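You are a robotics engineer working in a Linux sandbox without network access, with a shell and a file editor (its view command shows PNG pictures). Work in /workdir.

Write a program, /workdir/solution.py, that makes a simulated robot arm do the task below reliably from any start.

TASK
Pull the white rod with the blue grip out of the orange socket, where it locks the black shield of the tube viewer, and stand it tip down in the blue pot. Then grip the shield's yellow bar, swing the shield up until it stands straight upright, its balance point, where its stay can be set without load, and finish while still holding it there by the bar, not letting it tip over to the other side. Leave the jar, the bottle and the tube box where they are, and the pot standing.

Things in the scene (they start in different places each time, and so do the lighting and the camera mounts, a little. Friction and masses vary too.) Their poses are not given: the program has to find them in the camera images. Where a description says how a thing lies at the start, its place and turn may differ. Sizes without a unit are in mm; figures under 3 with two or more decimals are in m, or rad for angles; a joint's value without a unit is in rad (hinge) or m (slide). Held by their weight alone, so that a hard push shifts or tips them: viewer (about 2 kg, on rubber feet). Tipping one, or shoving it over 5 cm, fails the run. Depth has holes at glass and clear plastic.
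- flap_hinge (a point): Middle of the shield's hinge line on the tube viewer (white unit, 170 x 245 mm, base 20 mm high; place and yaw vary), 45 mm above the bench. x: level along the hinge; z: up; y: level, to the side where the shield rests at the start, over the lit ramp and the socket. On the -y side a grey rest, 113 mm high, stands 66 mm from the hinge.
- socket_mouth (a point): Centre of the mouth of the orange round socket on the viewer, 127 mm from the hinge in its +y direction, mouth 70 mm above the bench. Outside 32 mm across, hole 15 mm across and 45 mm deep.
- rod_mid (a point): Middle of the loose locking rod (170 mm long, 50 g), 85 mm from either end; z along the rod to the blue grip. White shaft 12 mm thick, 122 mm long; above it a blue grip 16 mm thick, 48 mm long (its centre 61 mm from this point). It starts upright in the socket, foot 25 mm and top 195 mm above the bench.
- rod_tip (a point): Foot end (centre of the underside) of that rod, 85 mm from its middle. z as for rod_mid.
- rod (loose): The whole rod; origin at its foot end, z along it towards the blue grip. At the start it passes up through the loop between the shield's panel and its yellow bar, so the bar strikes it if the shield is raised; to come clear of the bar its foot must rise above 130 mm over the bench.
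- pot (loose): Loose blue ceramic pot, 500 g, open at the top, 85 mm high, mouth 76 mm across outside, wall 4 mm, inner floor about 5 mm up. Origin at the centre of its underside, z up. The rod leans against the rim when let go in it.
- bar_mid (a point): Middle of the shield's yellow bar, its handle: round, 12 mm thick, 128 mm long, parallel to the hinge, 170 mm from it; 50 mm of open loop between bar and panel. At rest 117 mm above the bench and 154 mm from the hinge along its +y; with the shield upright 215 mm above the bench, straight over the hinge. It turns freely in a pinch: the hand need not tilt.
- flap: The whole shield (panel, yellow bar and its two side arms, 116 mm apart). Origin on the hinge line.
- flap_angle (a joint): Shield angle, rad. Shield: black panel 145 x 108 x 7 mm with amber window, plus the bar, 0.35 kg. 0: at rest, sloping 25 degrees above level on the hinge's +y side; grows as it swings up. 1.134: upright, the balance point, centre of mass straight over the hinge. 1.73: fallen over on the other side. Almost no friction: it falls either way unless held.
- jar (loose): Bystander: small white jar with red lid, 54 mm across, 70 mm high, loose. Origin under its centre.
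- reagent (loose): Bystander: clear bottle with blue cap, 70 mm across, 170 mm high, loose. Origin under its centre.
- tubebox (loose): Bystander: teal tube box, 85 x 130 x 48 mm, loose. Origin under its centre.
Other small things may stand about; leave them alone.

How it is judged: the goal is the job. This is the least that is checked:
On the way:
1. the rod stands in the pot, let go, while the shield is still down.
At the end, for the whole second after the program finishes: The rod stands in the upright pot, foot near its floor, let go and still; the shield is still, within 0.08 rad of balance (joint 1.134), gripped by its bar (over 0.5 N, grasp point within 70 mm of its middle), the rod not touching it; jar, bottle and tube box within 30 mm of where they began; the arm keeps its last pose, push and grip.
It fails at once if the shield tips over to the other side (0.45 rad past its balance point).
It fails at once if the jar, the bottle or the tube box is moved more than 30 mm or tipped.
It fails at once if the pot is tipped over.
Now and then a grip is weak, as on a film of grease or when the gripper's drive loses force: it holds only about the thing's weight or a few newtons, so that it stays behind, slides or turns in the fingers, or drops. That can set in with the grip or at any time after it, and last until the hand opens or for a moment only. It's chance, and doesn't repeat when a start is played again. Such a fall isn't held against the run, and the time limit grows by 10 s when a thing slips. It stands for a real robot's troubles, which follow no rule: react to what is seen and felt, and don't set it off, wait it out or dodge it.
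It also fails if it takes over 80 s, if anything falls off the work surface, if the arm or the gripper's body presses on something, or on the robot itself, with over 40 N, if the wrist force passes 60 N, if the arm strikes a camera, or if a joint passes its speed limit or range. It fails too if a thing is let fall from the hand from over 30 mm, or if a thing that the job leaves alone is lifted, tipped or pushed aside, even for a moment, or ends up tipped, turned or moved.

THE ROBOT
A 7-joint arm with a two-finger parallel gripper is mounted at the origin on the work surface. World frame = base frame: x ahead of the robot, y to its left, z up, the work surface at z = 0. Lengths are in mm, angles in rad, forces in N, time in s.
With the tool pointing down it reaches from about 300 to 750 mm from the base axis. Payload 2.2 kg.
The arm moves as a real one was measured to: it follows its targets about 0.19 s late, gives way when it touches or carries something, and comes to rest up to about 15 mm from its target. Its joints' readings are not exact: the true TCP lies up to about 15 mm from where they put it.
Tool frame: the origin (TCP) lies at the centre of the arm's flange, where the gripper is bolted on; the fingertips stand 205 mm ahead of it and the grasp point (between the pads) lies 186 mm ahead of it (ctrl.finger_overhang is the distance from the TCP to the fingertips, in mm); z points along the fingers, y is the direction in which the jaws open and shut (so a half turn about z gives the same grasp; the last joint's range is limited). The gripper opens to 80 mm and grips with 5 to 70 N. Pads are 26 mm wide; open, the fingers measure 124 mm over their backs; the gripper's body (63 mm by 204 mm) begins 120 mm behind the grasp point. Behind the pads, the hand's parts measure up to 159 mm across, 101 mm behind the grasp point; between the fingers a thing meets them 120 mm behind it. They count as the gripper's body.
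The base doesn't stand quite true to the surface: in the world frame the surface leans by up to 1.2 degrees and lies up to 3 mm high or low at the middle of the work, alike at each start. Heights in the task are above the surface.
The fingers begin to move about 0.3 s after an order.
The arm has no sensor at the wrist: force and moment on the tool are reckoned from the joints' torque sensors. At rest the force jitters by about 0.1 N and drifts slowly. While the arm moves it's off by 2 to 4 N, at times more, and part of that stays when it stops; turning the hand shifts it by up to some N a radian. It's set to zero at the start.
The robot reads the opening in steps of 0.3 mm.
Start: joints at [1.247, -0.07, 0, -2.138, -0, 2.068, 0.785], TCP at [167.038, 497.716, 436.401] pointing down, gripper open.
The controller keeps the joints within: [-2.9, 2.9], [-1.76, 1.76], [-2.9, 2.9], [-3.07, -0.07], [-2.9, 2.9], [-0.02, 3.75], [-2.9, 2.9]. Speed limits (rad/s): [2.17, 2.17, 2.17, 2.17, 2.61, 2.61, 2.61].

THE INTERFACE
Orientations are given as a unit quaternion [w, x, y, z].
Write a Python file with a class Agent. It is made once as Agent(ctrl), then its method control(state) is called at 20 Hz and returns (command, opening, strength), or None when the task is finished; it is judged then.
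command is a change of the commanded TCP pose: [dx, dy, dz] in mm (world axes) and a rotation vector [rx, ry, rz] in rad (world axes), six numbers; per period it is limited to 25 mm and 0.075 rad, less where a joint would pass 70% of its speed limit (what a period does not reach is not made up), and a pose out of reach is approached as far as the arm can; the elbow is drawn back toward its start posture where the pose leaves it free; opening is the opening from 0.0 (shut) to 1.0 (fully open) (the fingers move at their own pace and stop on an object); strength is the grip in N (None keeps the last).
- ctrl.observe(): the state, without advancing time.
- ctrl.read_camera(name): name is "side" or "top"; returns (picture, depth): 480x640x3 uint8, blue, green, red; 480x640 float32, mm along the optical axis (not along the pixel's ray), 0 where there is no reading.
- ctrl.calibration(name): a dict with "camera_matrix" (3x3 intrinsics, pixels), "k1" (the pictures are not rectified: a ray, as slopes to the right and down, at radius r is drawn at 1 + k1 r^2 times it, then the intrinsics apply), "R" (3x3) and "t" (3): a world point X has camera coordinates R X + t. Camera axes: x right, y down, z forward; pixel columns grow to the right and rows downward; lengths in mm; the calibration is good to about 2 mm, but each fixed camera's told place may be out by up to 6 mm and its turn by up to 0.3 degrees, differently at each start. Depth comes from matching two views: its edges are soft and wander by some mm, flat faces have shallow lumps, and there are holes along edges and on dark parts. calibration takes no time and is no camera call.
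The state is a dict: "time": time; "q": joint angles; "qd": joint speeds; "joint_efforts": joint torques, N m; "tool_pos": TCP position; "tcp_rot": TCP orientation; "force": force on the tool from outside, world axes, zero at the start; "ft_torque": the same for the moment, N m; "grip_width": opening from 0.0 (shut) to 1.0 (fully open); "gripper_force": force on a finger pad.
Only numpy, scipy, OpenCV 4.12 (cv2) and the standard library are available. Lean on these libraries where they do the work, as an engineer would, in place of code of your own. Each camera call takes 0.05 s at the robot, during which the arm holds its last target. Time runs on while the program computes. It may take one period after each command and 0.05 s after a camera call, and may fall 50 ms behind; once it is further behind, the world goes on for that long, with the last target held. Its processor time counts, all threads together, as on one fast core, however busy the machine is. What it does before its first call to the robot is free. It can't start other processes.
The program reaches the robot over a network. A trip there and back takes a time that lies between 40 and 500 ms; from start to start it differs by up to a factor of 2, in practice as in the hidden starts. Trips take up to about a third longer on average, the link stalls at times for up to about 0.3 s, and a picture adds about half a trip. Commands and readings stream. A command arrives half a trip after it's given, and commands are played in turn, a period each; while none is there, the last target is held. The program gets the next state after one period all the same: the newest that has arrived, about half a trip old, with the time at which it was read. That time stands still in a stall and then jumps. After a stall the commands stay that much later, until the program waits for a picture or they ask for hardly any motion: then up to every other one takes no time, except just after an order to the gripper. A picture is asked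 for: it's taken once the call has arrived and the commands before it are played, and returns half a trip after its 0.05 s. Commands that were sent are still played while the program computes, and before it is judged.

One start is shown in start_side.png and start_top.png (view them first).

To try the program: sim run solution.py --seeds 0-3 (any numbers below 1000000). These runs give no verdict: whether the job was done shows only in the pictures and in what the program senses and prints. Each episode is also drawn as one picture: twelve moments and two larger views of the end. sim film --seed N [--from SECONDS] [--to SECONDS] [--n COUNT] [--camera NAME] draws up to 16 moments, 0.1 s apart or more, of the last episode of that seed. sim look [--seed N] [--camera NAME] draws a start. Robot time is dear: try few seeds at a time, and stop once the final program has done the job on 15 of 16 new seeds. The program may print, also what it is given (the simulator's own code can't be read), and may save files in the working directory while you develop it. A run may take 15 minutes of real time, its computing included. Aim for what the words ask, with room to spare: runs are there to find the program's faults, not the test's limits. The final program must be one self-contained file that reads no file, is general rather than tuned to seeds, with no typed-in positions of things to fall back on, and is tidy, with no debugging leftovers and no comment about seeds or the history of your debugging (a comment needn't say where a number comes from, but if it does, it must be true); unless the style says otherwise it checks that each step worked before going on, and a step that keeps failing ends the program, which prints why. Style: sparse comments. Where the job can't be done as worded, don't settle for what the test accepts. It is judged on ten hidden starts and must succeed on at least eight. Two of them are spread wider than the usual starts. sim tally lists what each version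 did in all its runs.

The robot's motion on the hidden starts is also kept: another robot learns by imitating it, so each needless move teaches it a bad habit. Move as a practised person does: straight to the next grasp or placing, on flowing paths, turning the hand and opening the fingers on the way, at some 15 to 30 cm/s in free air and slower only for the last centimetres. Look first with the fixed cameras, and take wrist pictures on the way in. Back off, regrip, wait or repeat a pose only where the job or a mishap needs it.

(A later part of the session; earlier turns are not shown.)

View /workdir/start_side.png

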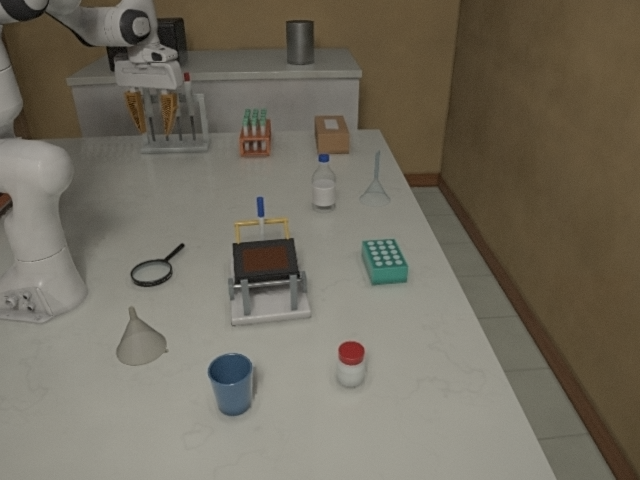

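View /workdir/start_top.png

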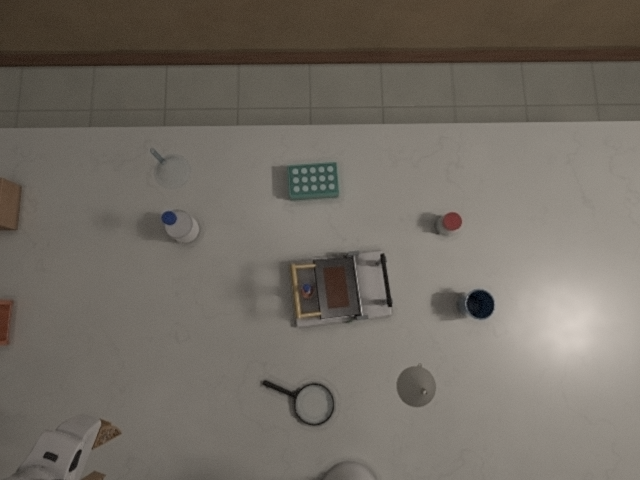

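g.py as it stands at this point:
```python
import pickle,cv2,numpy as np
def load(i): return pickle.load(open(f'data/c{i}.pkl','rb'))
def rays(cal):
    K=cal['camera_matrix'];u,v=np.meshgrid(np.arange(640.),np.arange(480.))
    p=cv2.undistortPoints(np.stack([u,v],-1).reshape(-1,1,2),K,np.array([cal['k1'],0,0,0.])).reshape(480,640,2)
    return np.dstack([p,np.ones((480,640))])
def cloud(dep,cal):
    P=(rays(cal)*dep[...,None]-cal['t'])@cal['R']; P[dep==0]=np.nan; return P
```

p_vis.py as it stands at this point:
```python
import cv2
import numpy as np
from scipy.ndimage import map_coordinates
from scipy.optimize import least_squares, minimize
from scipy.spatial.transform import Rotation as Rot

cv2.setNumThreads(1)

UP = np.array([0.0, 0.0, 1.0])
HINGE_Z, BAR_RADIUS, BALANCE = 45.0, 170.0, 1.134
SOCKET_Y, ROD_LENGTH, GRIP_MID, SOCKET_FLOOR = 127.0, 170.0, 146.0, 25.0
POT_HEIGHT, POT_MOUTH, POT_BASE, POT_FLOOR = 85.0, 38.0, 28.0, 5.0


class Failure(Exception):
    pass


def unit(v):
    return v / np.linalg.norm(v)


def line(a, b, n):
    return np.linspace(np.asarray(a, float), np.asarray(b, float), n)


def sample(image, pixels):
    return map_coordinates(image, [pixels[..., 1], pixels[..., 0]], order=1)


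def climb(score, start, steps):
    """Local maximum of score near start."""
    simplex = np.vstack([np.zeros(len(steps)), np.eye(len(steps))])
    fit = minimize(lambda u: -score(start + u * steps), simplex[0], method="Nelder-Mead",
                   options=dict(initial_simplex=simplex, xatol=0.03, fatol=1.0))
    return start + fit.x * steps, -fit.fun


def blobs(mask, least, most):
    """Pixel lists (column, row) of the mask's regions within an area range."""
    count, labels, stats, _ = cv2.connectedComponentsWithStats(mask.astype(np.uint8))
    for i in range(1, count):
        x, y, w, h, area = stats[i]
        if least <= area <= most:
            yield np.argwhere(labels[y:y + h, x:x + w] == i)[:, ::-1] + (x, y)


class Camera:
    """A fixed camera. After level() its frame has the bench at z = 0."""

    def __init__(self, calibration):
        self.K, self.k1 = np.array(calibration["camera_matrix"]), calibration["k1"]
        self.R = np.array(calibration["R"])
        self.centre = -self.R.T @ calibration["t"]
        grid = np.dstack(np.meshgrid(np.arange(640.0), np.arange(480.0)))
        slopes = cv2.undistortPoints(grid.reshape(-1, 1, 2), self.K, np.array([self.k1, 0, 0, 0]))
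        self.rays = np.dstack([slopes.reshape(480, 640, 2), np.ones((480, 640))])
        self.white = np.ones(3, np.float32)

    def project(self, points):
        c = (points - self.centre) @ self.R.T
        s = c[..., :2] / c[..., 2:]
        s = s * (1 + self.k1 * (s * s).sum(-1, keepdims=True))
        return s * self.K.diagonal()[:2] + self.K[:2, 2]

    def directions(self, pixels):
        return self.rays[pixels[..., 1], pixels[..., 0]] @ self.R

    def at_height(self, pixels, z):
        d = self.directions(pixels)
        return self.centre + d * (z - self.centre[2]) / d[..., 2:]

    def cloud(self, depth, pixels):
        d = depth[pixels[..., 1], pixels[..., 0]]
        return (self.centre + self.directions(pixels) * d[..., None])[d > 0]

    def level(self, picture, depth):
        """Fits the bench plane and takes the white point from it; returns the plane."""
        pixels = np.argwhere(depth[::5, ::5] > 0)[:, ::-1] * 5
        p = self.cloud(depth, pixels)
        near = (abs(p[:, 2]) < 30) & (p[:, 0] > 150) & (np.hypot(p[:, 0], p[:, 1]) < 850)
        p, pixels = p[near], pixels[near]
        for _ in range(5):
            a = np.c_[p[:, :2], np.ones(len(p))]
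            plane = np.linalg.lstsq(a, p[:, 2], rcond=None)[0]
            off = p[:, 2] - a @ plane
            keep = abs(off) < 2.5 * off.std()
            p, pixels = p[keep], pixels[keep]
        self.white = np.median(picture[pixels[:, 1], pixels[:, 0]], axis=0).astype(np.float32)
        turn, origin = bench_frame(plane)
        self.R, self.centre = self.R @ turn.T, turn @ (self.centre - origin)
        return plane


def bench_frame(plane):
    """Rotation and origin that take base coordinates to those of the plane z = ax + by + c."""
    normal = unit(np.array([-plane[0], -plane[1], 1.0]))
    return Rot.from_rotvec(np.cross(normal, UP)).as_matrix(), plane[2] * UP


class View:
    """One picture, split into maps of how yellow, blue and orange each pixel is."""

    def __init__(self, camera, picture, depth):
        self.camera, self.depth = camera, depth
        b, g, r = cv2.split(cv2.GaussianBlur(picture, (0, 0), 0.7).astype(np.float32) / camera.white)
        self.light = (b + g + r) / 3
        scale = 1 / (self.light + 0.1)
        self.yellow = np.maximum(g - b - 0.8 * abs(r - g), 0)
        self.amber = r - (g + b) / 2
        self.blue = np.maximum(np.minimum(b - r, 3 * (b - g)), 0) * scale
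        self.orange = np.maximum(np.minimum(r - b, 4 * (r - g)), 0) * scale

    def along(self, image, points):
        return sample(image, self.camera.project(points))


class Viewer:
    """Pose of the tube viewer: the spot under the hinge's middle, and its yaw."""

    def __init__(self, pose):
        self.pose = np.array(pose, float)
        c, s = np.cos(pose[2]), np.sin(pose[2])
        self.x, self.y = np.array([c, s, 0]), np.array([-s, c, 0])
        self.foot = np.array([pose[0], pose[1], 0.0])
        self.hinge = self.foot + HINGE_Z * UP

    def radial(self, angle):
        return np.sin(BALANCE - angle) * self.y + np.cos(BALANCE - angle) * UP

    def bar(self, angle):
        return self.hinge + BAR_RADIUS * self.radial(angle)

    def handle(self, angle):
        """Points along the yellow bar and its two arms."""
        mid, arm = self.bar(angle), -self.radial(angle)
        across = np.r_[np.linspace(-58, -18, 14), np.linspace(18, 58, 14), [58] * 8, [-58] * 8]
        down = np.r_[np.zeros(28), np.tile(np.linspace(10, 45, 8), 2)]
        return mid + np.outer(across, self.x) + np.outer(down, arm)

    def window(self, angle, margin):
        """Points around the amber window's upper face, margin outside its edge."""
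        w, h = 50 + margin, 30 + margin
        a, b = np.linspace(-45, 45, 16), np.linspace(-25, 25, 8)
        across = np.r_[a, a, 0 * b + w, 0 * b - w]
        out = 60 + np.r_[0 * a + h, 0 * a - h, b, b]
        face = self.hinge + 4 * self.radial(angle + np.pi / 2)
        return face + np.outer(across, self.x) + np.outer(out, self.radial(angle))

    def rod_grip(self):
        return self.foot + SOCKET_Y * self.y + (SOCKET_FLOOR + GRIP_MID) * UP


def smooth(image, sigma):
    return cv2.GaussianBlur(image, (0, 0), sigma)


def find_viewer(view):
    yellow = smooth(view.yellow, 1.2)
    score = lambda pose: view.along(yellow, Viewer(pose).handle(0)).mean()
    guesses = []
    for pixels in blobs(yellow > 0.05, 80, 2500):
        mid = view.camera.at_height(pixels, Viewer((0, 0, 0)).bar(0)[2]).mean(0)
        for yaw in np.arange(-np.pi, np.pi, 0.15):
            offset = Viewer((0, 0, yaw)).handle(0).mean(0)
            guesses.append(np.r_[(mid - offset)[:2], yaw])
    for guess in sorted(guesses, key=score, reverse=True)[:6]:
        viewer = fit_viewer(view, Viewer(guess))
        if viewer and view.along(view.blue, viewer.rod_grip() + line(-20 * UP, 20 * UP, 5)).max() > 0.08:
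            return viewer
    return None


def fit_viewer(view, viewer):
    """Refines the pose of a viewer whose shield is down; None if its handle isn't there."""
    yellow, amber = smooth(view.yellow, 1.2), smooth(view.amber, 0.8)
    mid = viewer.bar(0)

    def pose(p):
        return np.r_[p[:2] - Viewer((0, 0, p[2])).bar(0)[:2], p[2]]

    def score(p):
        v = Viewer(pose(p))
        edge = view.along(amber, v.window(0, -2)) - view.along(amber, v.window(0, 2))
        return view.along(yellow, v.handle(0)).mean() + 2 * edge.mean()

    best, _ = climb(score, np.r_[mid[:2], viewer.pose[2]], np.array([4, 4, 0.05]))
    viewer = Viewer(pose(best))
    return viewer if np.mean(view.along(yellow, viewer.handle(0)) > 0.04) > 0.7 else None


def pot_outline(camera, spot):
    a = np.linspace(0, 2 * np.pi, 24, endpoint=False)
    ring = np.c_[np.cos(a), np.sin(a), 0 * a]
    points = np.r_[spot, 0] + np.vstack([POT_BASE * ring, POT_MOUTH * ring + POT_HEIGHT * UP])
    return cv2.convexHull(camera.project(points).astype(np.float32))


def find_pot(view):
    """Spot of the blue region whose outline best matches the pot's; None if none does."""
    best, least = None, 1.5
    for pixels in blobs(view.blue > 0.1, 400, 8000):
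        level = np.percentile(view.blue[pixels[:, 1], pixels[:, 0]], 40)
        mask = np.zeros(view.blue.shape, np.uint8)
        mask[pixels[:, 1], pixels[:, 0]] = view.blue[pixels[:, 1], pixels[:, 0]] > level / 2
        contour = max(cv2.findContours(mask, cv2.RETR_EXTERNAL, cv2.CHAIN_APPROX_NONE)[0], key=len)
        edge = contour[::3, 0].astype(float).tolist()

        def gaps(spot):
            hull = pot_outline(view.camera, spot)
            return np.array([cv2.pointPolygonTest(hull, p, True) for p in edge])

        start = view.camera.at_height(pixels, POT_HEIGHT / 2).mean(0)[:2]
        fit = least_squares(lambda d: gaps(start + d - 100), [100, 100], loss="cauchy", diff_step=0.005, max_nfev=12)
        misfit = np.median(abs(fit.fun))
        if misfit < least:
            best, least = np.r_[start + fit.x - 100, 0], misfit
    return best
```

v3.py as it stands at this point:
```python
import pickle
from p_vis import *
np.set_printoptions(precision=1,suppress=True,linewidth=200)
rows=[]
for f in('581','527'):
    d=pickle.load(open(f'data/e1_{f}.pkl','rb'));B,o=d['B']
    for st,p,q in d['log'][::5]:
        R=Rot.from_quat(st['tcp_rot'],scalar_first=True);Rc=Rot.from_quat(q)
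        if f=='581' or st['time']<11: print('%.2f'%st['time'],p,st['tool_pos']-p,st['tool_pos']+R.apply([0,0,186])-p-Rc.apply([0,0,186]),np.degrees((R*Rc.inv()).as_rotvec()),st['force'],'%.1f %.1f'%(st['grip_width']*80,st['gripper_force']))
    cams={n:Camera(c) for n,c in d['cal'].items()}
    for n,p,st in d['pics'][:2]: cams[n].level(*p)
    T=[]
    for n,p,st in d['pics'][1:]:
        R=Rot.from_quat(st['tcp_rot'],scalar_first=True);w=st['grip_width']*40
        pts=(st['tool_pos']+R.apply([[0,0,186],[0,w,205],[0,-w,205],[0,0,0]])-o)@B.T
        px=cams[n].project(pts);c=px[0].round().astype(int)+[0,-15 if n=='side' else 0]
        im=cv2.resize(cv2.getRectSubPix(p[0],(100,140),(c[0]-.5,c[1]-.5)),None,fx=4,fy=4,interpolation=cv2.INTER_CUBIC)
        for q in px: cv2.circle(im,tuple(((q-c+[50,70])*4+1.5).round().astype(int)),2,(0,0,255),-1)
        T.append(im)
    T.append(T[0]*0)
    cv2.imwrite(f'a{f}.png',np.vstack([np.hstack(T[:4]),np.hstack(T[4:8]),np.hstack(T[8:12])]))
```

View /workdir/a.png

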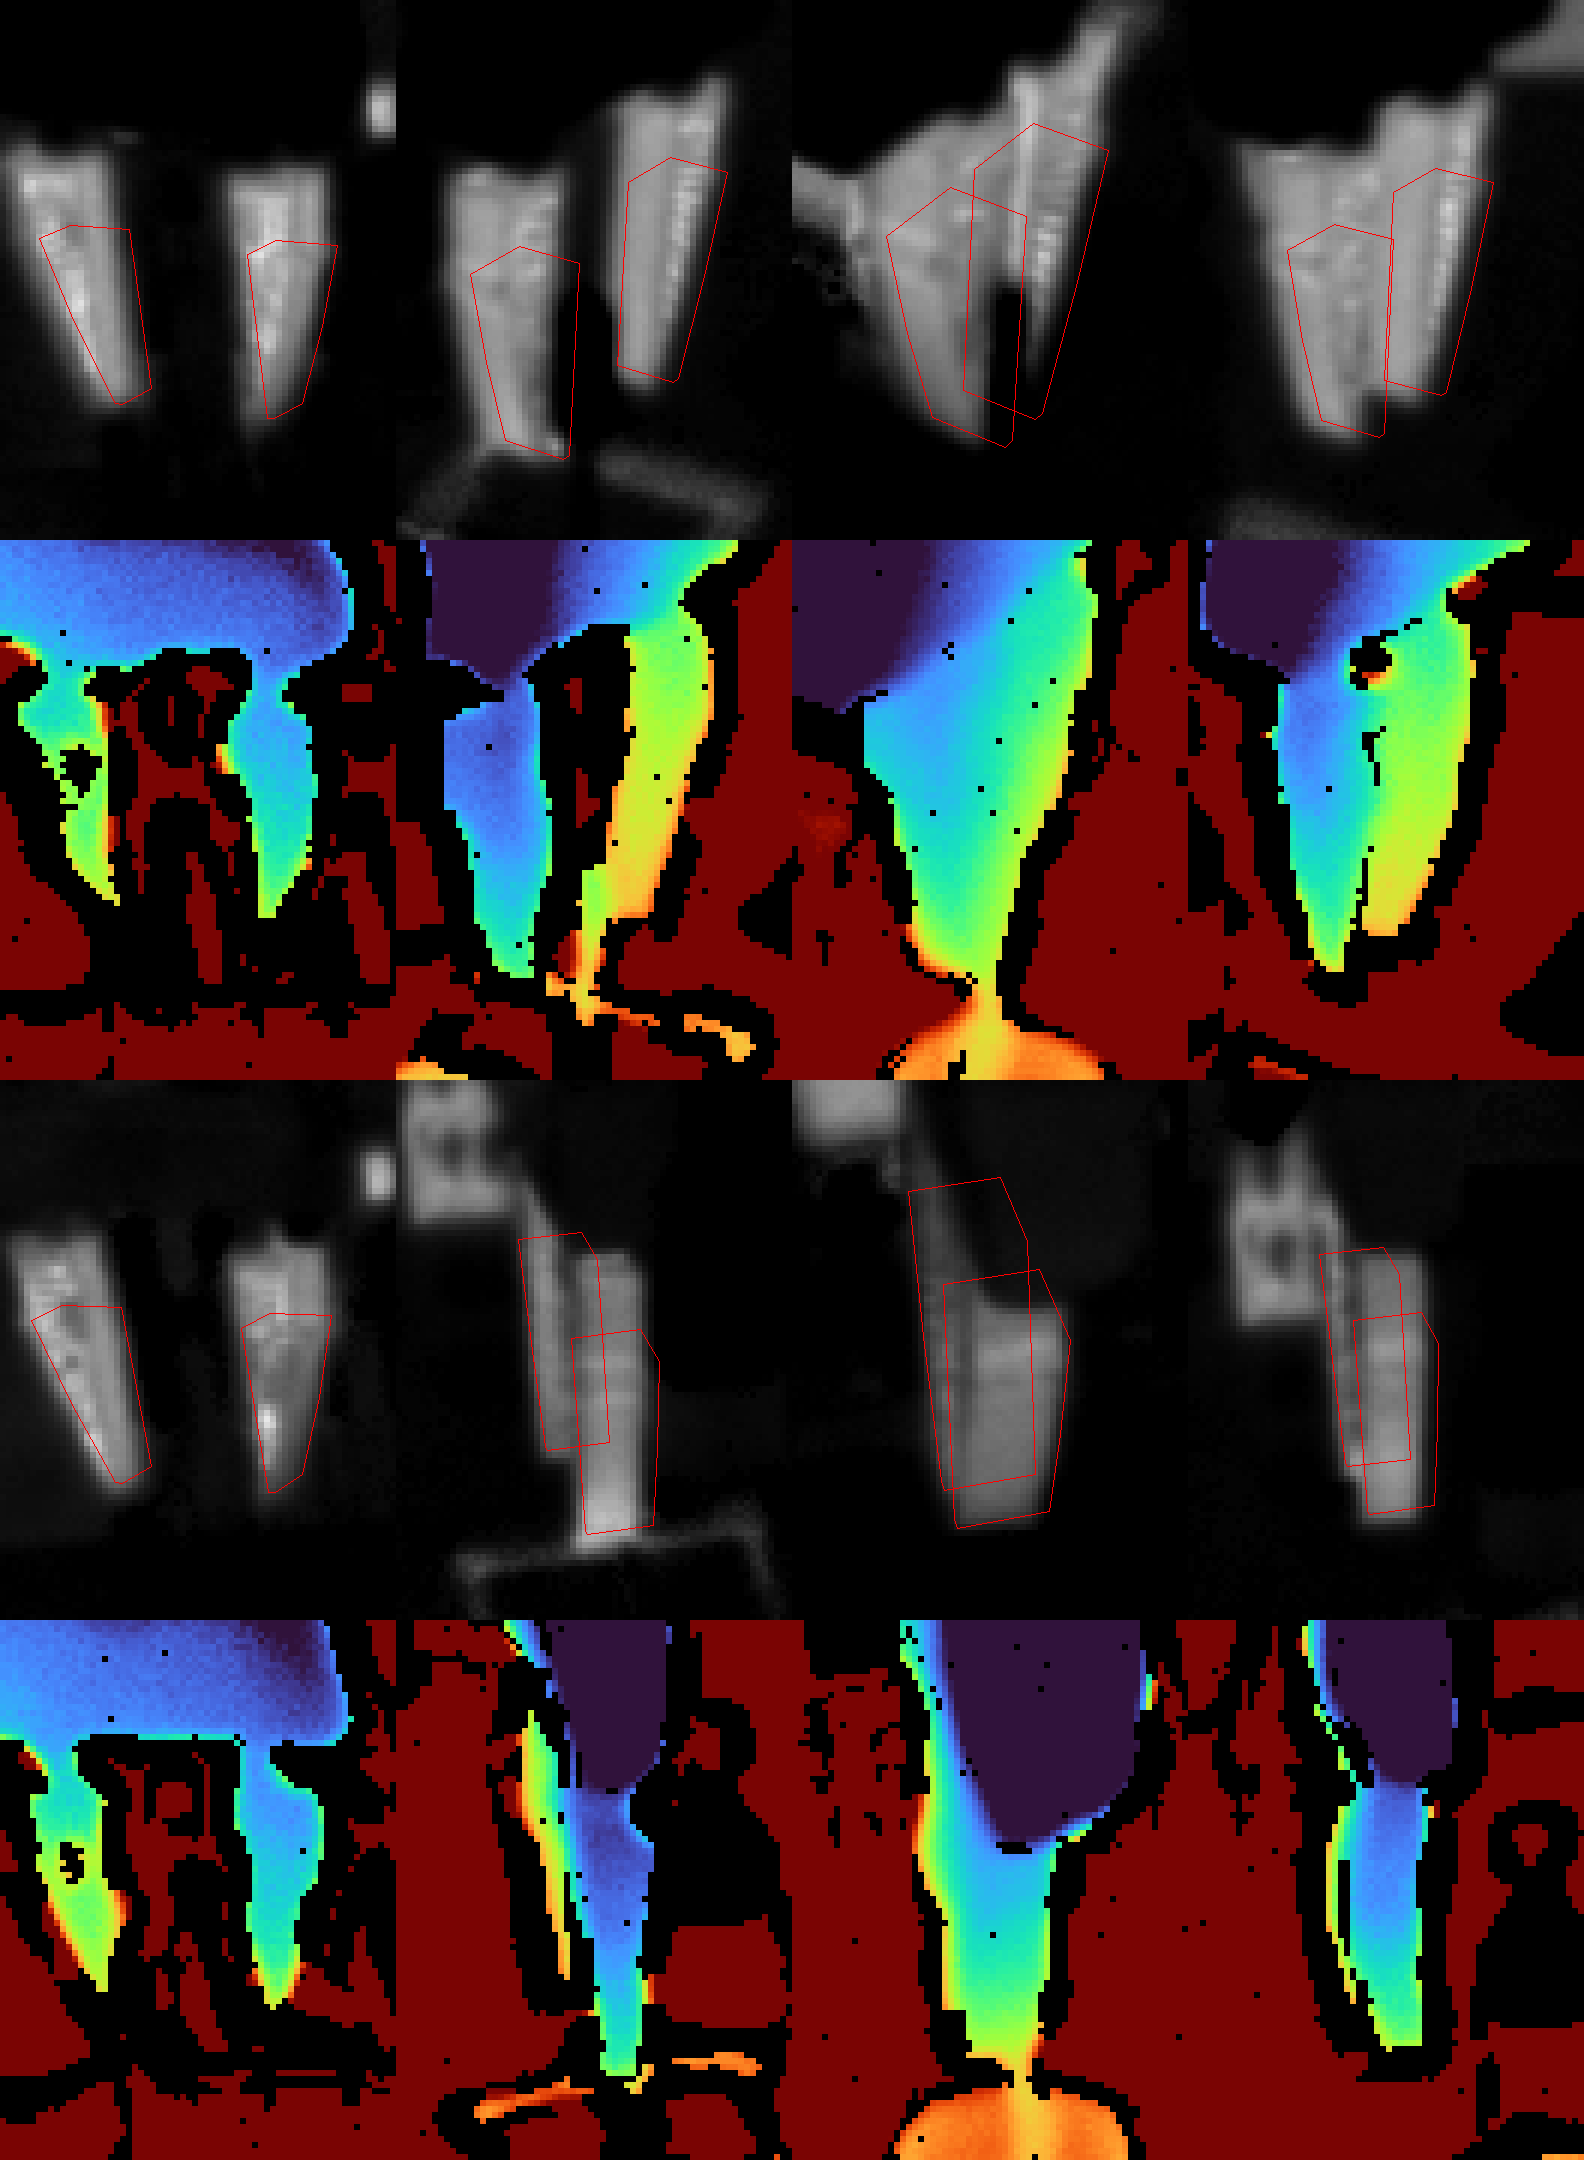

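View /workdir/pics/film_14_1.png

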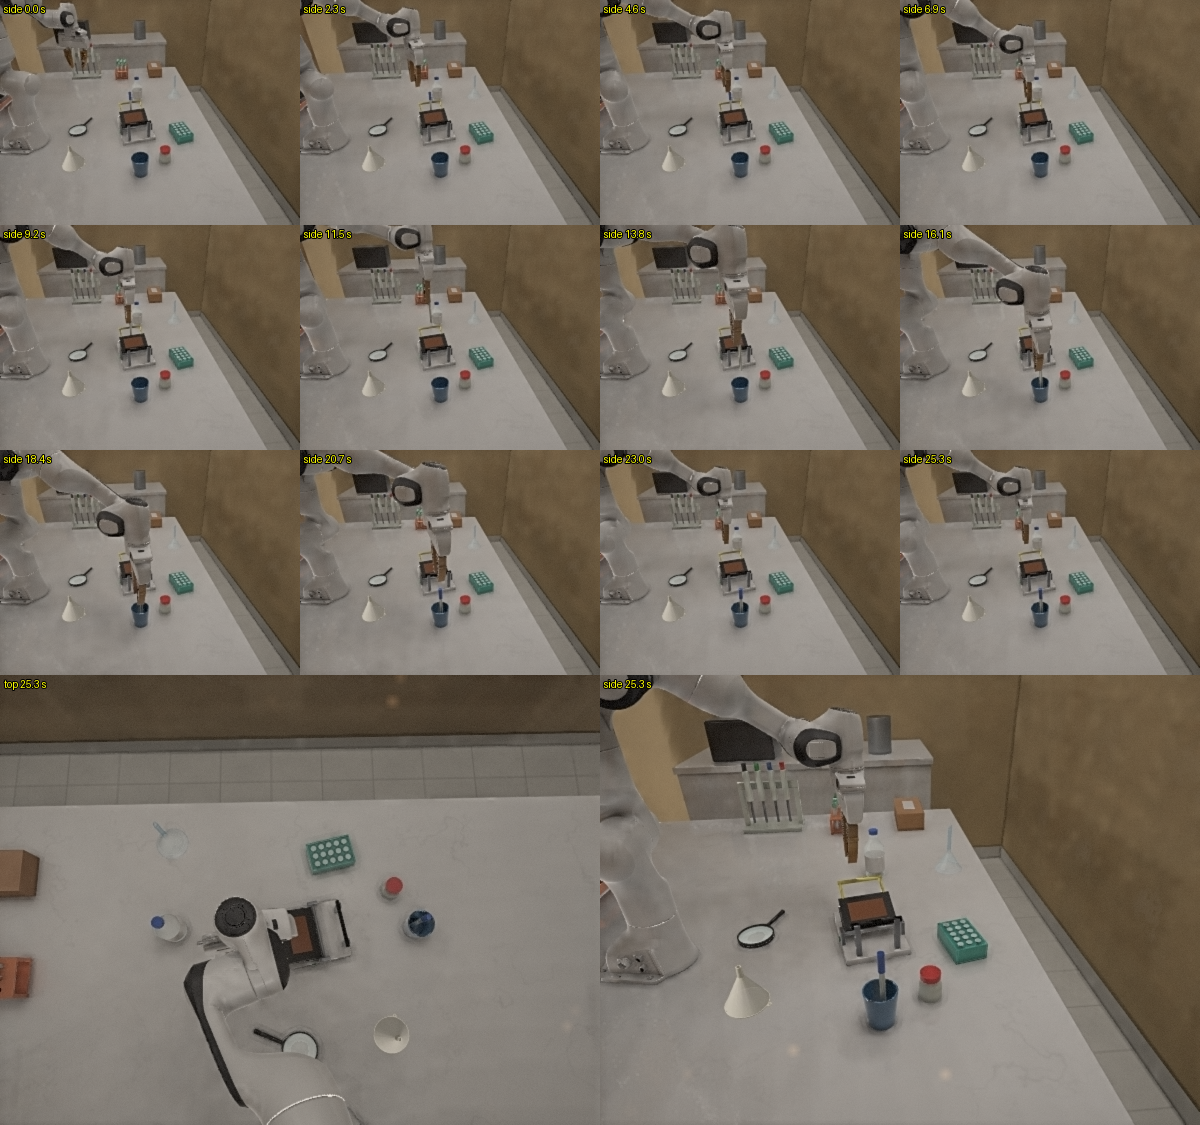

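```bash
cd /workdir; python3 - <<'E'
s=open('p_vis.py').read()
s=s.replace('''def fit_viewer(view, viewer):
    """Refines the pose of a viewer whose shield is down; None if its handle isn't there."""
''','''@@''')
a=s.index('@@');b=s.index('def pot_outline')
s=s[:a]+'''def shield_score(view):
    """A function that rates how well a viewer pose and shield angle match the picture."""
    yellow, amber = smooth(view.yellow, 1.2), smooth(view.amber, 0.8)

    def score(viewer, angle):
        edge = view.along(amber, viewer.window(angle, -2)) - view.along(amber, viewer.window(angle, 2))
        return view.along(yellow, viewer.handle(angle)).mean() + 2 * edge.mean()

    return score


def shows_handle(view, viewer, angle):
    return np.mean(view.along(view.yellow, viewer.handle(angle)) > 0.04) > 0.6


def fit_viewer(view, viewer, turn=False):
    """Refines the place, and with turn the yaw, of a viewer whose shield is down."""
    score = shield_score(view)

    def posed(p):
        yaw = p[2] if turn else viewer.pose[2]
        return Viewer(np.r_[p[:2] - Viewer((0, 0, yaw)).bar(0)[:2], yaw])

    start = np.r_[viewer.bar(0)[:2], viewer.pose[2]]
    nearby = [start + (x, y, 0) for x in range(-18, 19, 6) for y in range(-24, 25, 8)]
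    start, count = max(nearby, key=lambda p: score(posed(p), 0)), 3 if turn else 2
    best = posed(climb(lambda p: score(posed(p), 0), start[:count], np.array([3, 3, 0.04])[:count])[0])
    return best if shows_handle(view, best, 0) else None


def shield_angle(view, viewer, guess):
    """The shield's angle as seen, searched near guess; None if its handle isn't there."""
    score = shield_score(view)

    def shifted(along):
        return Viewer(viewer.pose + along * viewer.x)

    start = max(guess + np.arange(-0.24, 0.25, 0.02), key=lambda a: score(viewer, a))
    (angle, along), _ = climb(lambda p: score(shifted(p[1]), p[0]) - 1e-3 * p[1] ** 2,
                              np.array([start, 0]), np.array([0.02, 1]))
    return angle if shows_handle(view, shifted(along), angle) else None


def hand_offset(view, point, turn, width):
    """Where the orange fingers are seen, less where the joints put them; None if unseen."""
    camera = view.camera

    def finger(side, length):
        tip_to_root = [FINGERTIP, -20, length]
        faces = [(x, side * (width / 2 + k * np.interp(-z, *FINGER_BACK)), z)
                 for z in tip_to_root for x in (-13, 13) for k in (0, 1)]
        pixels = camera.project(point + np.array(faces) @ turn.T)
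        return cv2.convexHull(pixels.astype(np.float32))[:, 0]

    whole = [finger(side, -100) for side in (1, -1)]
    edges, normals = [], []
    for side in (1, -1):
        hull = finger(side, -45)
        for a, b in zip(hull, np.roll(hull, -1, axis=0)):
            normal = unit(np.array([b[1] - a[1], a[0] - b[0]]) + 1e-9)
            for p in line(a, b, int(np.linalg.norm(b - a)) + 2)[1:-1]:
                if all(cv2.pointPolygonTest(h, tuple(p + 1.5 * normal), False) < 0 for h in whole):
                    edges.append(p)
                    normals.append(normal)
    edges, normals = np.array(edges), np.array(normals)
    weights = 1 + 2 * normals[:, 1] ** 2

    def score(shift):
        p = edges + shift[..., None, :]
        step = sample(view.orange, p - 1.2 * normals) - sample(view.orange, p + 1.2 * normals)
        return step @ weights / weights.sum()

    shifts = np.mgrid[-11:12, -11:12].reshape(2, -1).T.astype(float)
    shift, contrast = climb(score, shifts[score(shifts).argmax()], np.array([0.5, 0.5]))
    if contrast < 0.08:
        return None
    distance = (point - camera.centre) @ camera.R[2]
    offset = shift * distance / camera.K.diagonal()[:2] @ camera.R[:2]
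    facing = (camera.centre - point) @ turn[:, 1]
    if abs(facing) > 0.6 * distance:
        back = [(x, np.sign(facing) * (width / 2 + np.interp(-z, *FINGER_BACK)), z)
                for z in range(-50, -5, 3) for x in (-4, 0, 4)]
        back = point + offset + np.array(back) @ turn.T
        pixels = camera.project(back).round().astype(int).clip(0, (639, 479))
        beyond = view.depth[pixels[:, 1], pixels[:, 0]] - (back - camera.centre) @ camera.R[2]
        if np.mean(abs(beyond) < 35) > 0.5:
            offset += (point - camera.centre) / distance * np.median(beyond[abs(beyond) < 35])
    return offset


def change(view, before):
    """How surely, 0 to 1, each pixel shows something that wasn't there before."""
    known = before.depth > 0
    nearer = known & (view.depth < before.depth - 40)
    shade = view.light - before.light
    tone = abs(shade - cv2.medianBlur(((shade.clip(-1, 1) + 1) * 127).astype(np.uint8), 25) / 127.0 + 1)
    return 0.5 * smooth(nearer.astype(np.float32), 2) + 0.5 * smooth((tone / 0.15).clip(0, 1), 1.2)


def held_rod(view, before, point, turn, lean):
    """Offset across the pads and lean of the rod in the fingers; None if no shaft is seen."""
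    fresh = change(view, before)
    offsets, leans = (g.ravel() for g in np.meshgrid(np.arange(-14, 15, 1.5), lean + np.arange(-0.6, 0.61, 0.015)))
    down = np.outer(np.sin(leans), turn[:, 0]) + np.outer(np.cos(leans), turn[:, 2])
    shafts = (point + np.outer(offsets, turn[:, 0]))[:, None] + down[:, None] * np.linspace(45, 135, 16)[:, None]
    scores = view.along(fresh, shafts).mean(1)
    best = scores.argmax()
    return (offsets[best], leans[best]) if scores[best] > 0.3 else None


def rod_in_pot(view, before, pot):
    """Whether the blue grip shows where that of a rod standing in the pot can be."""
    fresh = smooth(np.maximum(view.blue - before.blue, 0), 1)
    leans = np.mgrid[-0.6:0.61:0.03, -0.6:0.61:0.03].reshape(2, -1).T
    leans = leans[np.hypot(*leans.T) < 0.6]
    axes = np.c_[leans, np.sqrt(1 - (leans ** 2).sum(1))]
    feet = pot + POT_FLOOR * UP - np.c_[leans, 0 * leans[:, 0]] * 35
    grips = feet[:, None] + axes[:, None] * (GRIP_MID + np.linspace(-14, 18, 5))[:, None]
    return view.along(fresh, grips).min(1).max() > 0.12


'''+s[b:]
s=s.replace("fit_viewer(view, Viewer(guess))","fit_viewer(view, Viewer(guess), turn=True)").replace("reverse=True)[:6]","reverse=True)[:4]")
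s=s.replace('''

class Failure''','''GRASP_POINT, FINGERTIP, STROKE = 186.0, 19.0, 80.0
FINGER_BACK = (-19, 20, 60, 101), (4, 20, 33, 39)  # thickness against distance behind the grasp point
PERIOD, SPEED, CREEP, ACCELERATION = 0.05, 280.0, 55.0, 600.0
GRIP_FORCE, TRIES = 30.0, 4


class Failure''',1)
open('p_vis.py','w').write(s)
E
cat > p_arm.py <<'E'


def rounded(corners, radius):
    """Dense points along a polyline whose corners are rounded."""
    corners = [c for i, c in enumerate(corners) if i == 0 or np.linalg.norm(c - corners[i - 1]) > 1e-3]
    points = [corners[0]]
    t = np.linspace(0, 1, 16)[:, None]
    for i in range(1, len(corners) - 1):
        back, ahead = points[-1] - corners[i], corners[i + 1] - corners[i]
        share = 0.95 if i == len(corners) - 2 else 0.5
        a = unit(back) * min(radius, 0.95 * np.linalg.norm(back))
        b = unit(ahead) * min(radius, share * np.linalg.norm(ahead))
        points.extend(corners[i] + (1 - t) ** 2 * a + t ** 2 * b)
    return np.array(points + [corners[-1]])


def timed(points, speed, slow_start, slow_end):
    """One point a period along a path, and the share of the way that each has come."""
    way = np.r_[0, np.cumsum(np.linalg.norm(np.diff(points, axis=0), axis=1))]
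    if way[-1] < 0.2:
        return points[-1:], np.ones(1)
    s, ds = np.linspace(0, way[-1], max(int(way[-1] / 2), 8), retstep=True)
    p = np.column_stack([np.interp(s, way, c) for c in points.T])
    bend = np.linalg.norm(np.gradient(np.gradient(p, ds, axis=0), ds, axis=0), axis=1)
    v = np.minimum(speed, np.sqrt(1.5 * ACCELERATION / (bend + 1e-9)))
    v[(s < slow_start) | (s > way[-1] - slow_end)] = min(CREEP, speed)
    v[[0, -1]] = 0
    v = np.sqrt((v ** 2 + 2 * ACCELERATION * abs(s[:, None] - s)).min(1))
    t = np.r_[0, np.cumsum(2 * ds / (v[1:] + v[:-1]))]
    at = np.interp(np.linspace(0, t[-1], int(t[-1] / PERIOD) + 2)[1:], t, s)
    return np.column_stack([np.interp(at, s, c) for c in p.T]), at / way[-1]


def capped(v, limit):
    return v * min(1.0, limit / (np.linalg.norm(v) + 1e-12))


class Arm:
    """Steers the grasp point in the bench frame. Its motions are generators of commands."""

    def __init__(self, state, plane):
        self.to_bench, self.origin = bench_frame(plane)
        self.bias = np.zeros(3)  # hand as seen, less hand as the joints tell
        self.trim = np.zeros(3)  # makes up for the arm's stopping short
        self.opening, self.trimming = 1.0, True
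        self.sent = np.array(state["tool_pos"]), Rot.from_quat(state["tcp_rot"], scalar_first=True)
        self.state, self.point = state, None
        self.read(state)
        self.goal, self.goal_turn = self.point.copy(), self.turn.copy()
        self.trail = deque([self.goal] * 10, maxlen=10)

    def read(self, state):
        elapsed, last = state["time"] - self.state["time"], self.point
        self.state, self.fresh = state, elapsed > 0
        self.turn = self.to_bench @ Rot.from_quat(state["tcp_rot"], scalar_first=True).as_matrix()
        flange = self.to_bench @ (state["tool_pos"] - self.origin)
        self.point = flange + GRASP_POINT * self.turn[:, 2] + self.bias
        self.force = self.to_bench @ state["force"]
        self.width = STROKE * state["grip_width"]
        if last is None:
            self.speed = 0.0
        elif self.fresh:
            self.speed = np.linalg.norm(self.point - last) / elapsed

    def correct(self, offset):
        self.bias, self.point, self.goal = self.bias + offset, self.point + offset, self.goal + offset
        self.trail = deque((p + offset for p in self.trail), maxlen=10)

    def empty(self):
        return self.width < 4

    def command(self):
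        self.trail.append(self.goal)
        if self.trimming and self.fresh:
            # Measured from the recent path, so that the arm's lag along it isn't taken for an error.
            recent = np.array(self.trail)
            path = np.linspace(recent[:-1], recent[1:], 6).reshape(-1, 3) - self.point
            error = path[np.linalg.norm(path, axis=1).argmin()]
            pace = np.linalg.norm(recent[-1] - recent[0]) / (9 * PERIOD)
            gain = 2.2 * np.exp(-max(pace, self.speed) / 120)
            self.trim = capped(self.trim + gain * PERIOD * capped(error, 8), 25)
        flange = self.goal - self.bias + self.trim - GRASP_POINT * self.goal_turn[:, 2]
        step = capped(self.to_bench.T @ flange + self.origin - self.sent[0], 24)
        twist = capped((Rot.from_matrix(self.to_bench.T @ self.goal_turn) * self.sent[1].inv()).as_rotvec(), 0.07)
        self.sent = self.sent[0] + step, Rot.from_rotvec(twist) * self.sent[1]
        return np.r_[step, twist], self.opening, GRIP_FORCE

    def wait(self, done, seconds):
        for _ in range(round(seconds / PERIOD)):
            if done():
                return True
            yield self.command()
        return done()

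    def settle(self, within, seconds=1.2):
        return (yield from self.wait(
            lambda: self.speed < 25 and np.linalg.norm(self.point - self.goal) < within, seconds))

    def move(self, corners, turn=None, speed=SPEED, radius=50, slow_start=0, slow_end=0,
             turning=(0.0, 0.9), stop=lambda: False):
        """Flows through corners, turning within that share of the way; False if stopped."""
        start = Rot.from_matrix(self.goal_turn)
        twist = np.zeros(3) if turn is None else (Rot.from_matrix(turn) * start.inv()).as_rotvec()
        path = rounded([self.goal, *corners], radius)
        if np.linalg.norm(twist) > 0.05:
            length = np.linalg.norm(np.diff(path, axis=0), axis=1).sum()
            speed = min(speed, max(10, 0.8 * length * (turning[1] - turning[0]) / np.linalg.norm(twist)))
        for self.goal, share in zip(*timed(path, speed, slow_start, slow_end)):
            u = np.clip((share - turning[0]) / (turning[1] - turning[0]), 0, 1)
            self.goal_turn = (Rot.from_rotvec(twist * u * u * (3 - 2 * u)) * start).as_matrix()
            yield self.command()
            if stop():
                return False
        return True

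    def yield_to_contact(self):
        """Takes the present place as the goal, keeping the command as it is."""
        self.trim = self.trim + self.goal - self.point
        self.goal = self.point.copy()
        self.trail.extend([self.goal] * 10)

    def close(self):
        """Shuts the fingers; True if they then hold something."""
        self.opening, widths = 0.0, deque([np.inf] * 3, maxlen=3)

        def shut():
            touching = self.state["gripper_force"] > 0.3
            self.trimming = self.trimming and not touching
            if self.fresh:
                widths.append(self.width)
            return self.empty() or touching and self.width < 20 and np.ptp(widths) < 0.5

        yield from self.wait(shut, 2.5)
        return not self.empty() and self.width < 20

    def open(self, opening, clear):
        """Opens the fingers, and waits until they are clear mm apart."""
        self.opening = opening
        if not (yield from self.wait(lambda: self.width > clear, 3.0)):
            raise Failure("the fingers won't open")
        self.trimming = True
E
cat > p_task.py <<'E'


class Agent:
    def __init__(self, ctrl):
        self.ctrl = ctrl
        self.cameras = {name: Camera(ctrl.calibration(name)) for name in ("top", "side")}
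        self.arm = None
        self.steps = self.job()

    def control(self, state):
        if self.arm:
            self.arm.read(state)
        try:
            return next(self.steps, None)
        except Failure as why:
            print("Stopped:", why)
            return None

    def job(self):
        self.survey()
        yield from self.pot_rod()
        yield from self.raise_shield()

    def look(self, name="side"):
        shot = self.ctrl.read_camera(name)
        self.arm.read(self.ctrl.observe())
        return View(self.cameras[name], *shot)

    def survey(self):
        shots = {name: self.ctrl.read_camera(name) for name in self.cameras}
        planes = [camera.level(*shots[name]) for name, camera in self.cameras.items()]
        self.start = {name: View(camera, *shots[name]) for name, camera in self.cameras.items()}
        self.arm = Arm(self.ctrl.observe(), np.mean(planes, axis=0))
        top, side = self.start["top"], self.start["side"]
        from_above = find_viewer(top)
        if from_above is None:
            raise Failure("the viewer isn't in sight")
        # The side camera sees the fingers at work, so places are taken in its frame.
        self.viewer = fit_viewer(side, from_above) or from_above
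        top.camera.centre += self.viewer.foot - from_above.foot
        self.pot = find_pot(side)
        if self.pot is None:
            self.pot = find_pot(top)
        if self.pot is None:
            raise Failure("the pot isn't in sight")
        self.sight_hand(side)
        x, y = self.viewer.x, self.viewer.y
        self.upright = np.c_[x, -y, -UP] if x @ (1, -0.5, 0) > 0 else np.c_[-x, y, -UP]

    def sight_hand(self, view):
        arm = self.arm
        offset = hand_offset(view, arm.point, arm.turn, arm.width)
        LOG('hand', offset, arm.bias, arm.speed)
        if offset is not None and np.linalg.norm(arm.bias + offset) < 35:
            arm.correct(offset)

    def over(self, target, height):
        """Corners that lead up to height, across, and down onto target."""
        here = self.arm.goal
        rise = [np.r_[here[:2], height]] if here[2] < height - 25 else []
        return rise + [np.r_[target[:2], height], target]

    def pot_rod(self):
        grip = self.viewer.rod_grip()
        for _ in range(TRIES):
            if (yield from self.pull_rod(grip)) and (yield from self.stand_rod()):
                return
            raise Failure("lost")
        raise Failure("the rod keeps slipping")

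    def pull_rod(self, grip):
        arm = self.arm
        arm.opening, arm.trimming = 1.0, True
        yield from arm.move(self.over(grip, grip[2] + 95), self.upright, radius=55, slow_end=10)
        yield from arm.settle(10, 0.5)
        arm.opening = 0.6
        self.sight_hand(self.look())
        yield from arm.move([grip])
        yield from arm.settle(3.5)
        LOG('close', arm.point - grip, arm.trim)
        if not (yield from arm.close()):
            return False
        LOG('closed', arm.point - grip, arm.width)
        self.hang = arm.point[2] - SOCKET_FLOOR
        arm.yield_to_contact()
        corners = [np.r_[arm.goal[:2], self.hang + 175], self.pot + (self.hang + 160) * UP, self.pot + (self.hang + 115) * UP]
        return (yield from arm.move(corners, slow_start=10, stop=arm.empty))

    def stand_rod(self):
        arm = self.arm
        arm.trimming = True
        yield from arm.wait(lambda: arm.speed < 90, 0.4)
        view = self.look()
        self.sight_hand(view)
        seen = held_rod(view, self.start["side"], arm.point, arm.turn, 0)
        LOG('held', seen, arm.point - self.pot)
        if arm.empty():
            return False
        offset, lean = seen or (0, 0)
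        turn = arm.goal_turn @ Rot.from_rotvec([0, -lean, 0]).as_matrix()
        place = self.pot + (POT_FLOOR - 2 + self.hang) * UP - offset * turn[:, 0]
        unloaded = arm.force[2]
        landed = lambda: arm.force[2] - unloaded > 7
        corners = [place + 85 * UP, place]
        if (yield from arm.move(corners, turn, slow_end=25, turning=(0, 0.5), stop=lambda: landed() or arm.empty())):
            yield from arm.wait(lambda: landed() or arm.point[2] < place[2] + 8, 0.8)
        LOG('placed', arm.point - place, arm.force[2] - unloaded)
        arm.trimming = False
        if landed():
            arm.goal = np.r_[arm.goal[:2], arm.point[2]]
        yield from arm.open(0.62, 30)
        LOG('released', arm.point - place, arm.force[2] - unloaded)
        return True

    def raise_shield(self):
        for _ in range(TRIES):
            if (yield from self.grip_bar()) and (yield from self.swing()):
                return
            raise Failure("lost bar")
        raise Failure("the bar keeps slipping")

    def grip_bar(self):
        arm = self.arm
        target = self.viewer.bar(0) - 3 * UP
        corners = [np.r_[arm.goal[:2], 245], np.r_[target[:2], 205], target]
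        yield from arm.move(corners, self.upright, slow_end=15, turning=(0.15, 0.8))
        yield from arm.settle(10, 0.5)
        view = self.look()
        LOG('inpot', rod_in_pot(view, self.start["side"], self.pot))
        self.sight_hand(view)
        v = fit_viewer(view, self.viewer)
        LOG('viewer', v and v.pose - self.viewer.pose)
        yield from arm.move([target])
        yield from arm.settle(4)
        LOG('close', arm.point - target)
        return (yield from arm.close())

    def swing(self):
        arm, viewer = self.arm, self.viewer
        arm.yield_to_contact()
        seat = arm.goal - viewer.bar(0)
        LOG('seat', seat, seat @ viewer.y, arm.width)
        unloaded = arm.force.copy()
        arc = [viewer.bar(a) + seat for a in np.linspace(0, BALANCE, 30)[1:]]
        if not (yield from arm.move(arc, speed=160, slow_start=8, slow_end=10, stop=arm.empty)):
            return False
        yield from arm.settle(0, 0.6)
        for _ in range(3):
            view = self.look()
            kin = BALANCE - (arm.point - seat - viewer.bar(BALANCE)) @ viewer.y / BAR_RADIUS
            angle = shield_angle(view, viewer, kin)
            LOG('angle', angle, kin, arm.force - unloaded, arm.point - seat - viewer.bar(BALANCE), hand_offset(view, arm.point, arm.turn, arm.width))
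            if abs(angle - BALANCE) < 0.025:
                return True
            yield from arm.move([arm.goal + BAR_RADIUS * (angle - BALANCE) * viewer.y])
            yield from arm.settle(0, 0.6)
        return True
E
cat > p_dev.py <<'E'

import pickle, os
np.set_printoptions(precision=2, suppress=True, linewidth=200)
_A = [None]
def LOG(*a):
    print('%.2f' % _A[0].arm.state['time'], *[round(float(x), 3) if isinstance(x, float) else x for x in a])
class Spy:
    def __init__(s, c): s.c = c; s.pics = []
    def __getattr__(s, k): return getattr(s.c, k)
    def read_camera(s, n):
        p = s.c.read_camera(n); s.pics.append((n, p, s.c.observe())); return p
Base = Agent
class Agent(Base):
    def __init__(s, c):
        _A[0] = s; s.rec = []; s.weak = False; super().__init__(Spy(c))
    def control(s, st):
        try: r = super().control(st)
        except Exception:
            import traceback; print(traceback.format_exc()); r = None
        a = s.arm
        if a:
            s.rec.append(np.r_[st['time'], a.goal, a.point, a.trim, a.force, a.width, st['gripper_force'], a.opening, st['q']])
        if r is None:
            name = '/workdir/data/r_%d_%d.pkl' % tuple(s.viewer.pose[:2]) if hasattr(s, 'viewer') else '/workdir/data/r_x.pkl'
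            if hasattr(s, 'pose0'): name = '/workdir/data/r_%d_%d.pkl' % tuple(s.pose0[:2])
            print('END', round(st['time'], 2), os.path.basename(name), 'grip', round(a.width, 1), round(st['gripper_force'], 1))
            pickle.dump(dict(rec=np.array(s.rec), pics=s.ctrl.pics, cal={n: s.ctrl.calibration(n) for n in s.cameras}), open(name, 'wb'))
        elif not hasattr(s, 'pose0'): s.pose0 = s.viewer.pose
        return r
E
sed -i '1i from collections import deque\n' p_vis.py
cat > mk.sh <<'E'
cat p_vis.py p_arm.py p_task.py p_dev.py > dev.py
E
sh mk.sh
cat > v5.py <<'E'
import pickle
from g import load
from dev import *
for i in range(12):
    d=load(i);c=Camera(d['side_cal']);pl=c.level(*d['side'][0]);pl=(pl+Camera(d['top_cal']).level(*d['top'][0]))/2;a=Arm(d['state'],pl)
    print([hand_offset(View(c,*p),a.point,a.turn,a.width) for p in d['side']])
for f in('581','527'):
    d=pickle.load(open(f'data/e1_{f}.pkl','rb'));B,o=d['B']
    cam=Camera(d['cal']['side']);cam.level(*d['pics'][1][1]);v0=View(cam,*d['pics'][1][1]);pot=find_pot(v0)
    for k,(n,p,st) in enumerate(d['pics']):
        if n=='top':continue
        R=B@Rot.from_quat(st['tcp_rot'],scalar_first=True).as_matrix();g=B@(st['tool_pos']-o)+R[:,2]*186;v=View(cam,*p)
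        h=hand_offset(v,g,R,st['grip_width']*80)
        print(k,h,held_rod(v,v0,g+h,R,0),rod_in_pot(v,v0,pot))
E
python3 v5.py
```

```text
[array([-5.69,  0.6 ,  0.37]), array([-5.72,  0.45,  0.1 ])]
[array([-3.09, -0.69, -1.54]), array([-3.17, -0.66, -1.51])]
[array([-2.48, -1.41, -2.61]), array([-2.55, -1.37, -2.54])]
[array([-1.44,  0.57,  0.81]), array([-1.61,  1.27,  2.04])]
[array([-10.17,  -0.52,  -1.31]), array([-10.42,  -0.03,  -0.48])]
[array([-0.74, -0.83, -1.57]), array([-0.8 , -0.87, -1.66])]
[array([-6.34, -0.25, -0.99]), array([-5.98, -0.44, -1.29])]
[array([-11.61,  -0.37,  -1.83]), array([-11.48,  -0.51,  -2.06])]
[array([-9.81,  1.66,  1.71]), array([-9.86,  2.11,  2.5 ])]
[array([-6.76,  1.78,  2.38]), array([-6.79,  1.53,  1.95])]
[array([-12.36,   0.07,  -1.09]), array([-12.32,  -0.04,  -1.28])]
[array([-7.47, -0.19, -0.71]), array([-7.13, -0.03, -0.43])]
1 [-5.79  0.68  0.49] None False
2 [-6.9   6.86 -5.5 ] None False
4 [-7.43  6.22 -4.22] None False
5 [-7.87  0.73 -0.  ] None False
6 [-25.7   -2.68  -7.91] (np.float64(14.5), np.float64(0.18000000000000071)) False
7 [-3.58  4.31 -2.96] (np.float64(13.0), np.float64(-0.014999999999999458)) False
8 [-5.39  2.04  0.17] (np.float64(14.5), np.float64(-0.20999999999999963)) False
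9 [-5.95  2.9  -0.25] (np.float64(10.0), np.float64(-0.6)) True
10 [-7.9   7.56 -5.02] (np.float64(-6.5), np.float64(0.030000000000000582)) True
1 [-2.88 -0.7  -1.53] None False
2 [-2.92 -4.99 -1.99] None False
4 [-2.87 -0.14 -6.05] None False
5 [-4.39 -3.93 -1.53] None False
6 [-6.13 -1.03 -8.  ] (np.float64(8.5), np.float64(0.07500000000000062)) False
7 [ -4.16   3.8  -13.73] (np.float64(10.0), np.float64(0.06000000000000061)) False
8 [-0.79  2.65 -2.41] (np.float64(14.5), np.float64(-0.07499999999999951)) False
9 [-0.65  0.83 -1.56] (np.float64(-14.0), np.float64(0.2850000000000008)) False
10 [-3.57  0.6  -4.45] (np.float64(14.5), np.float64(0.09000000000000064)) True
```

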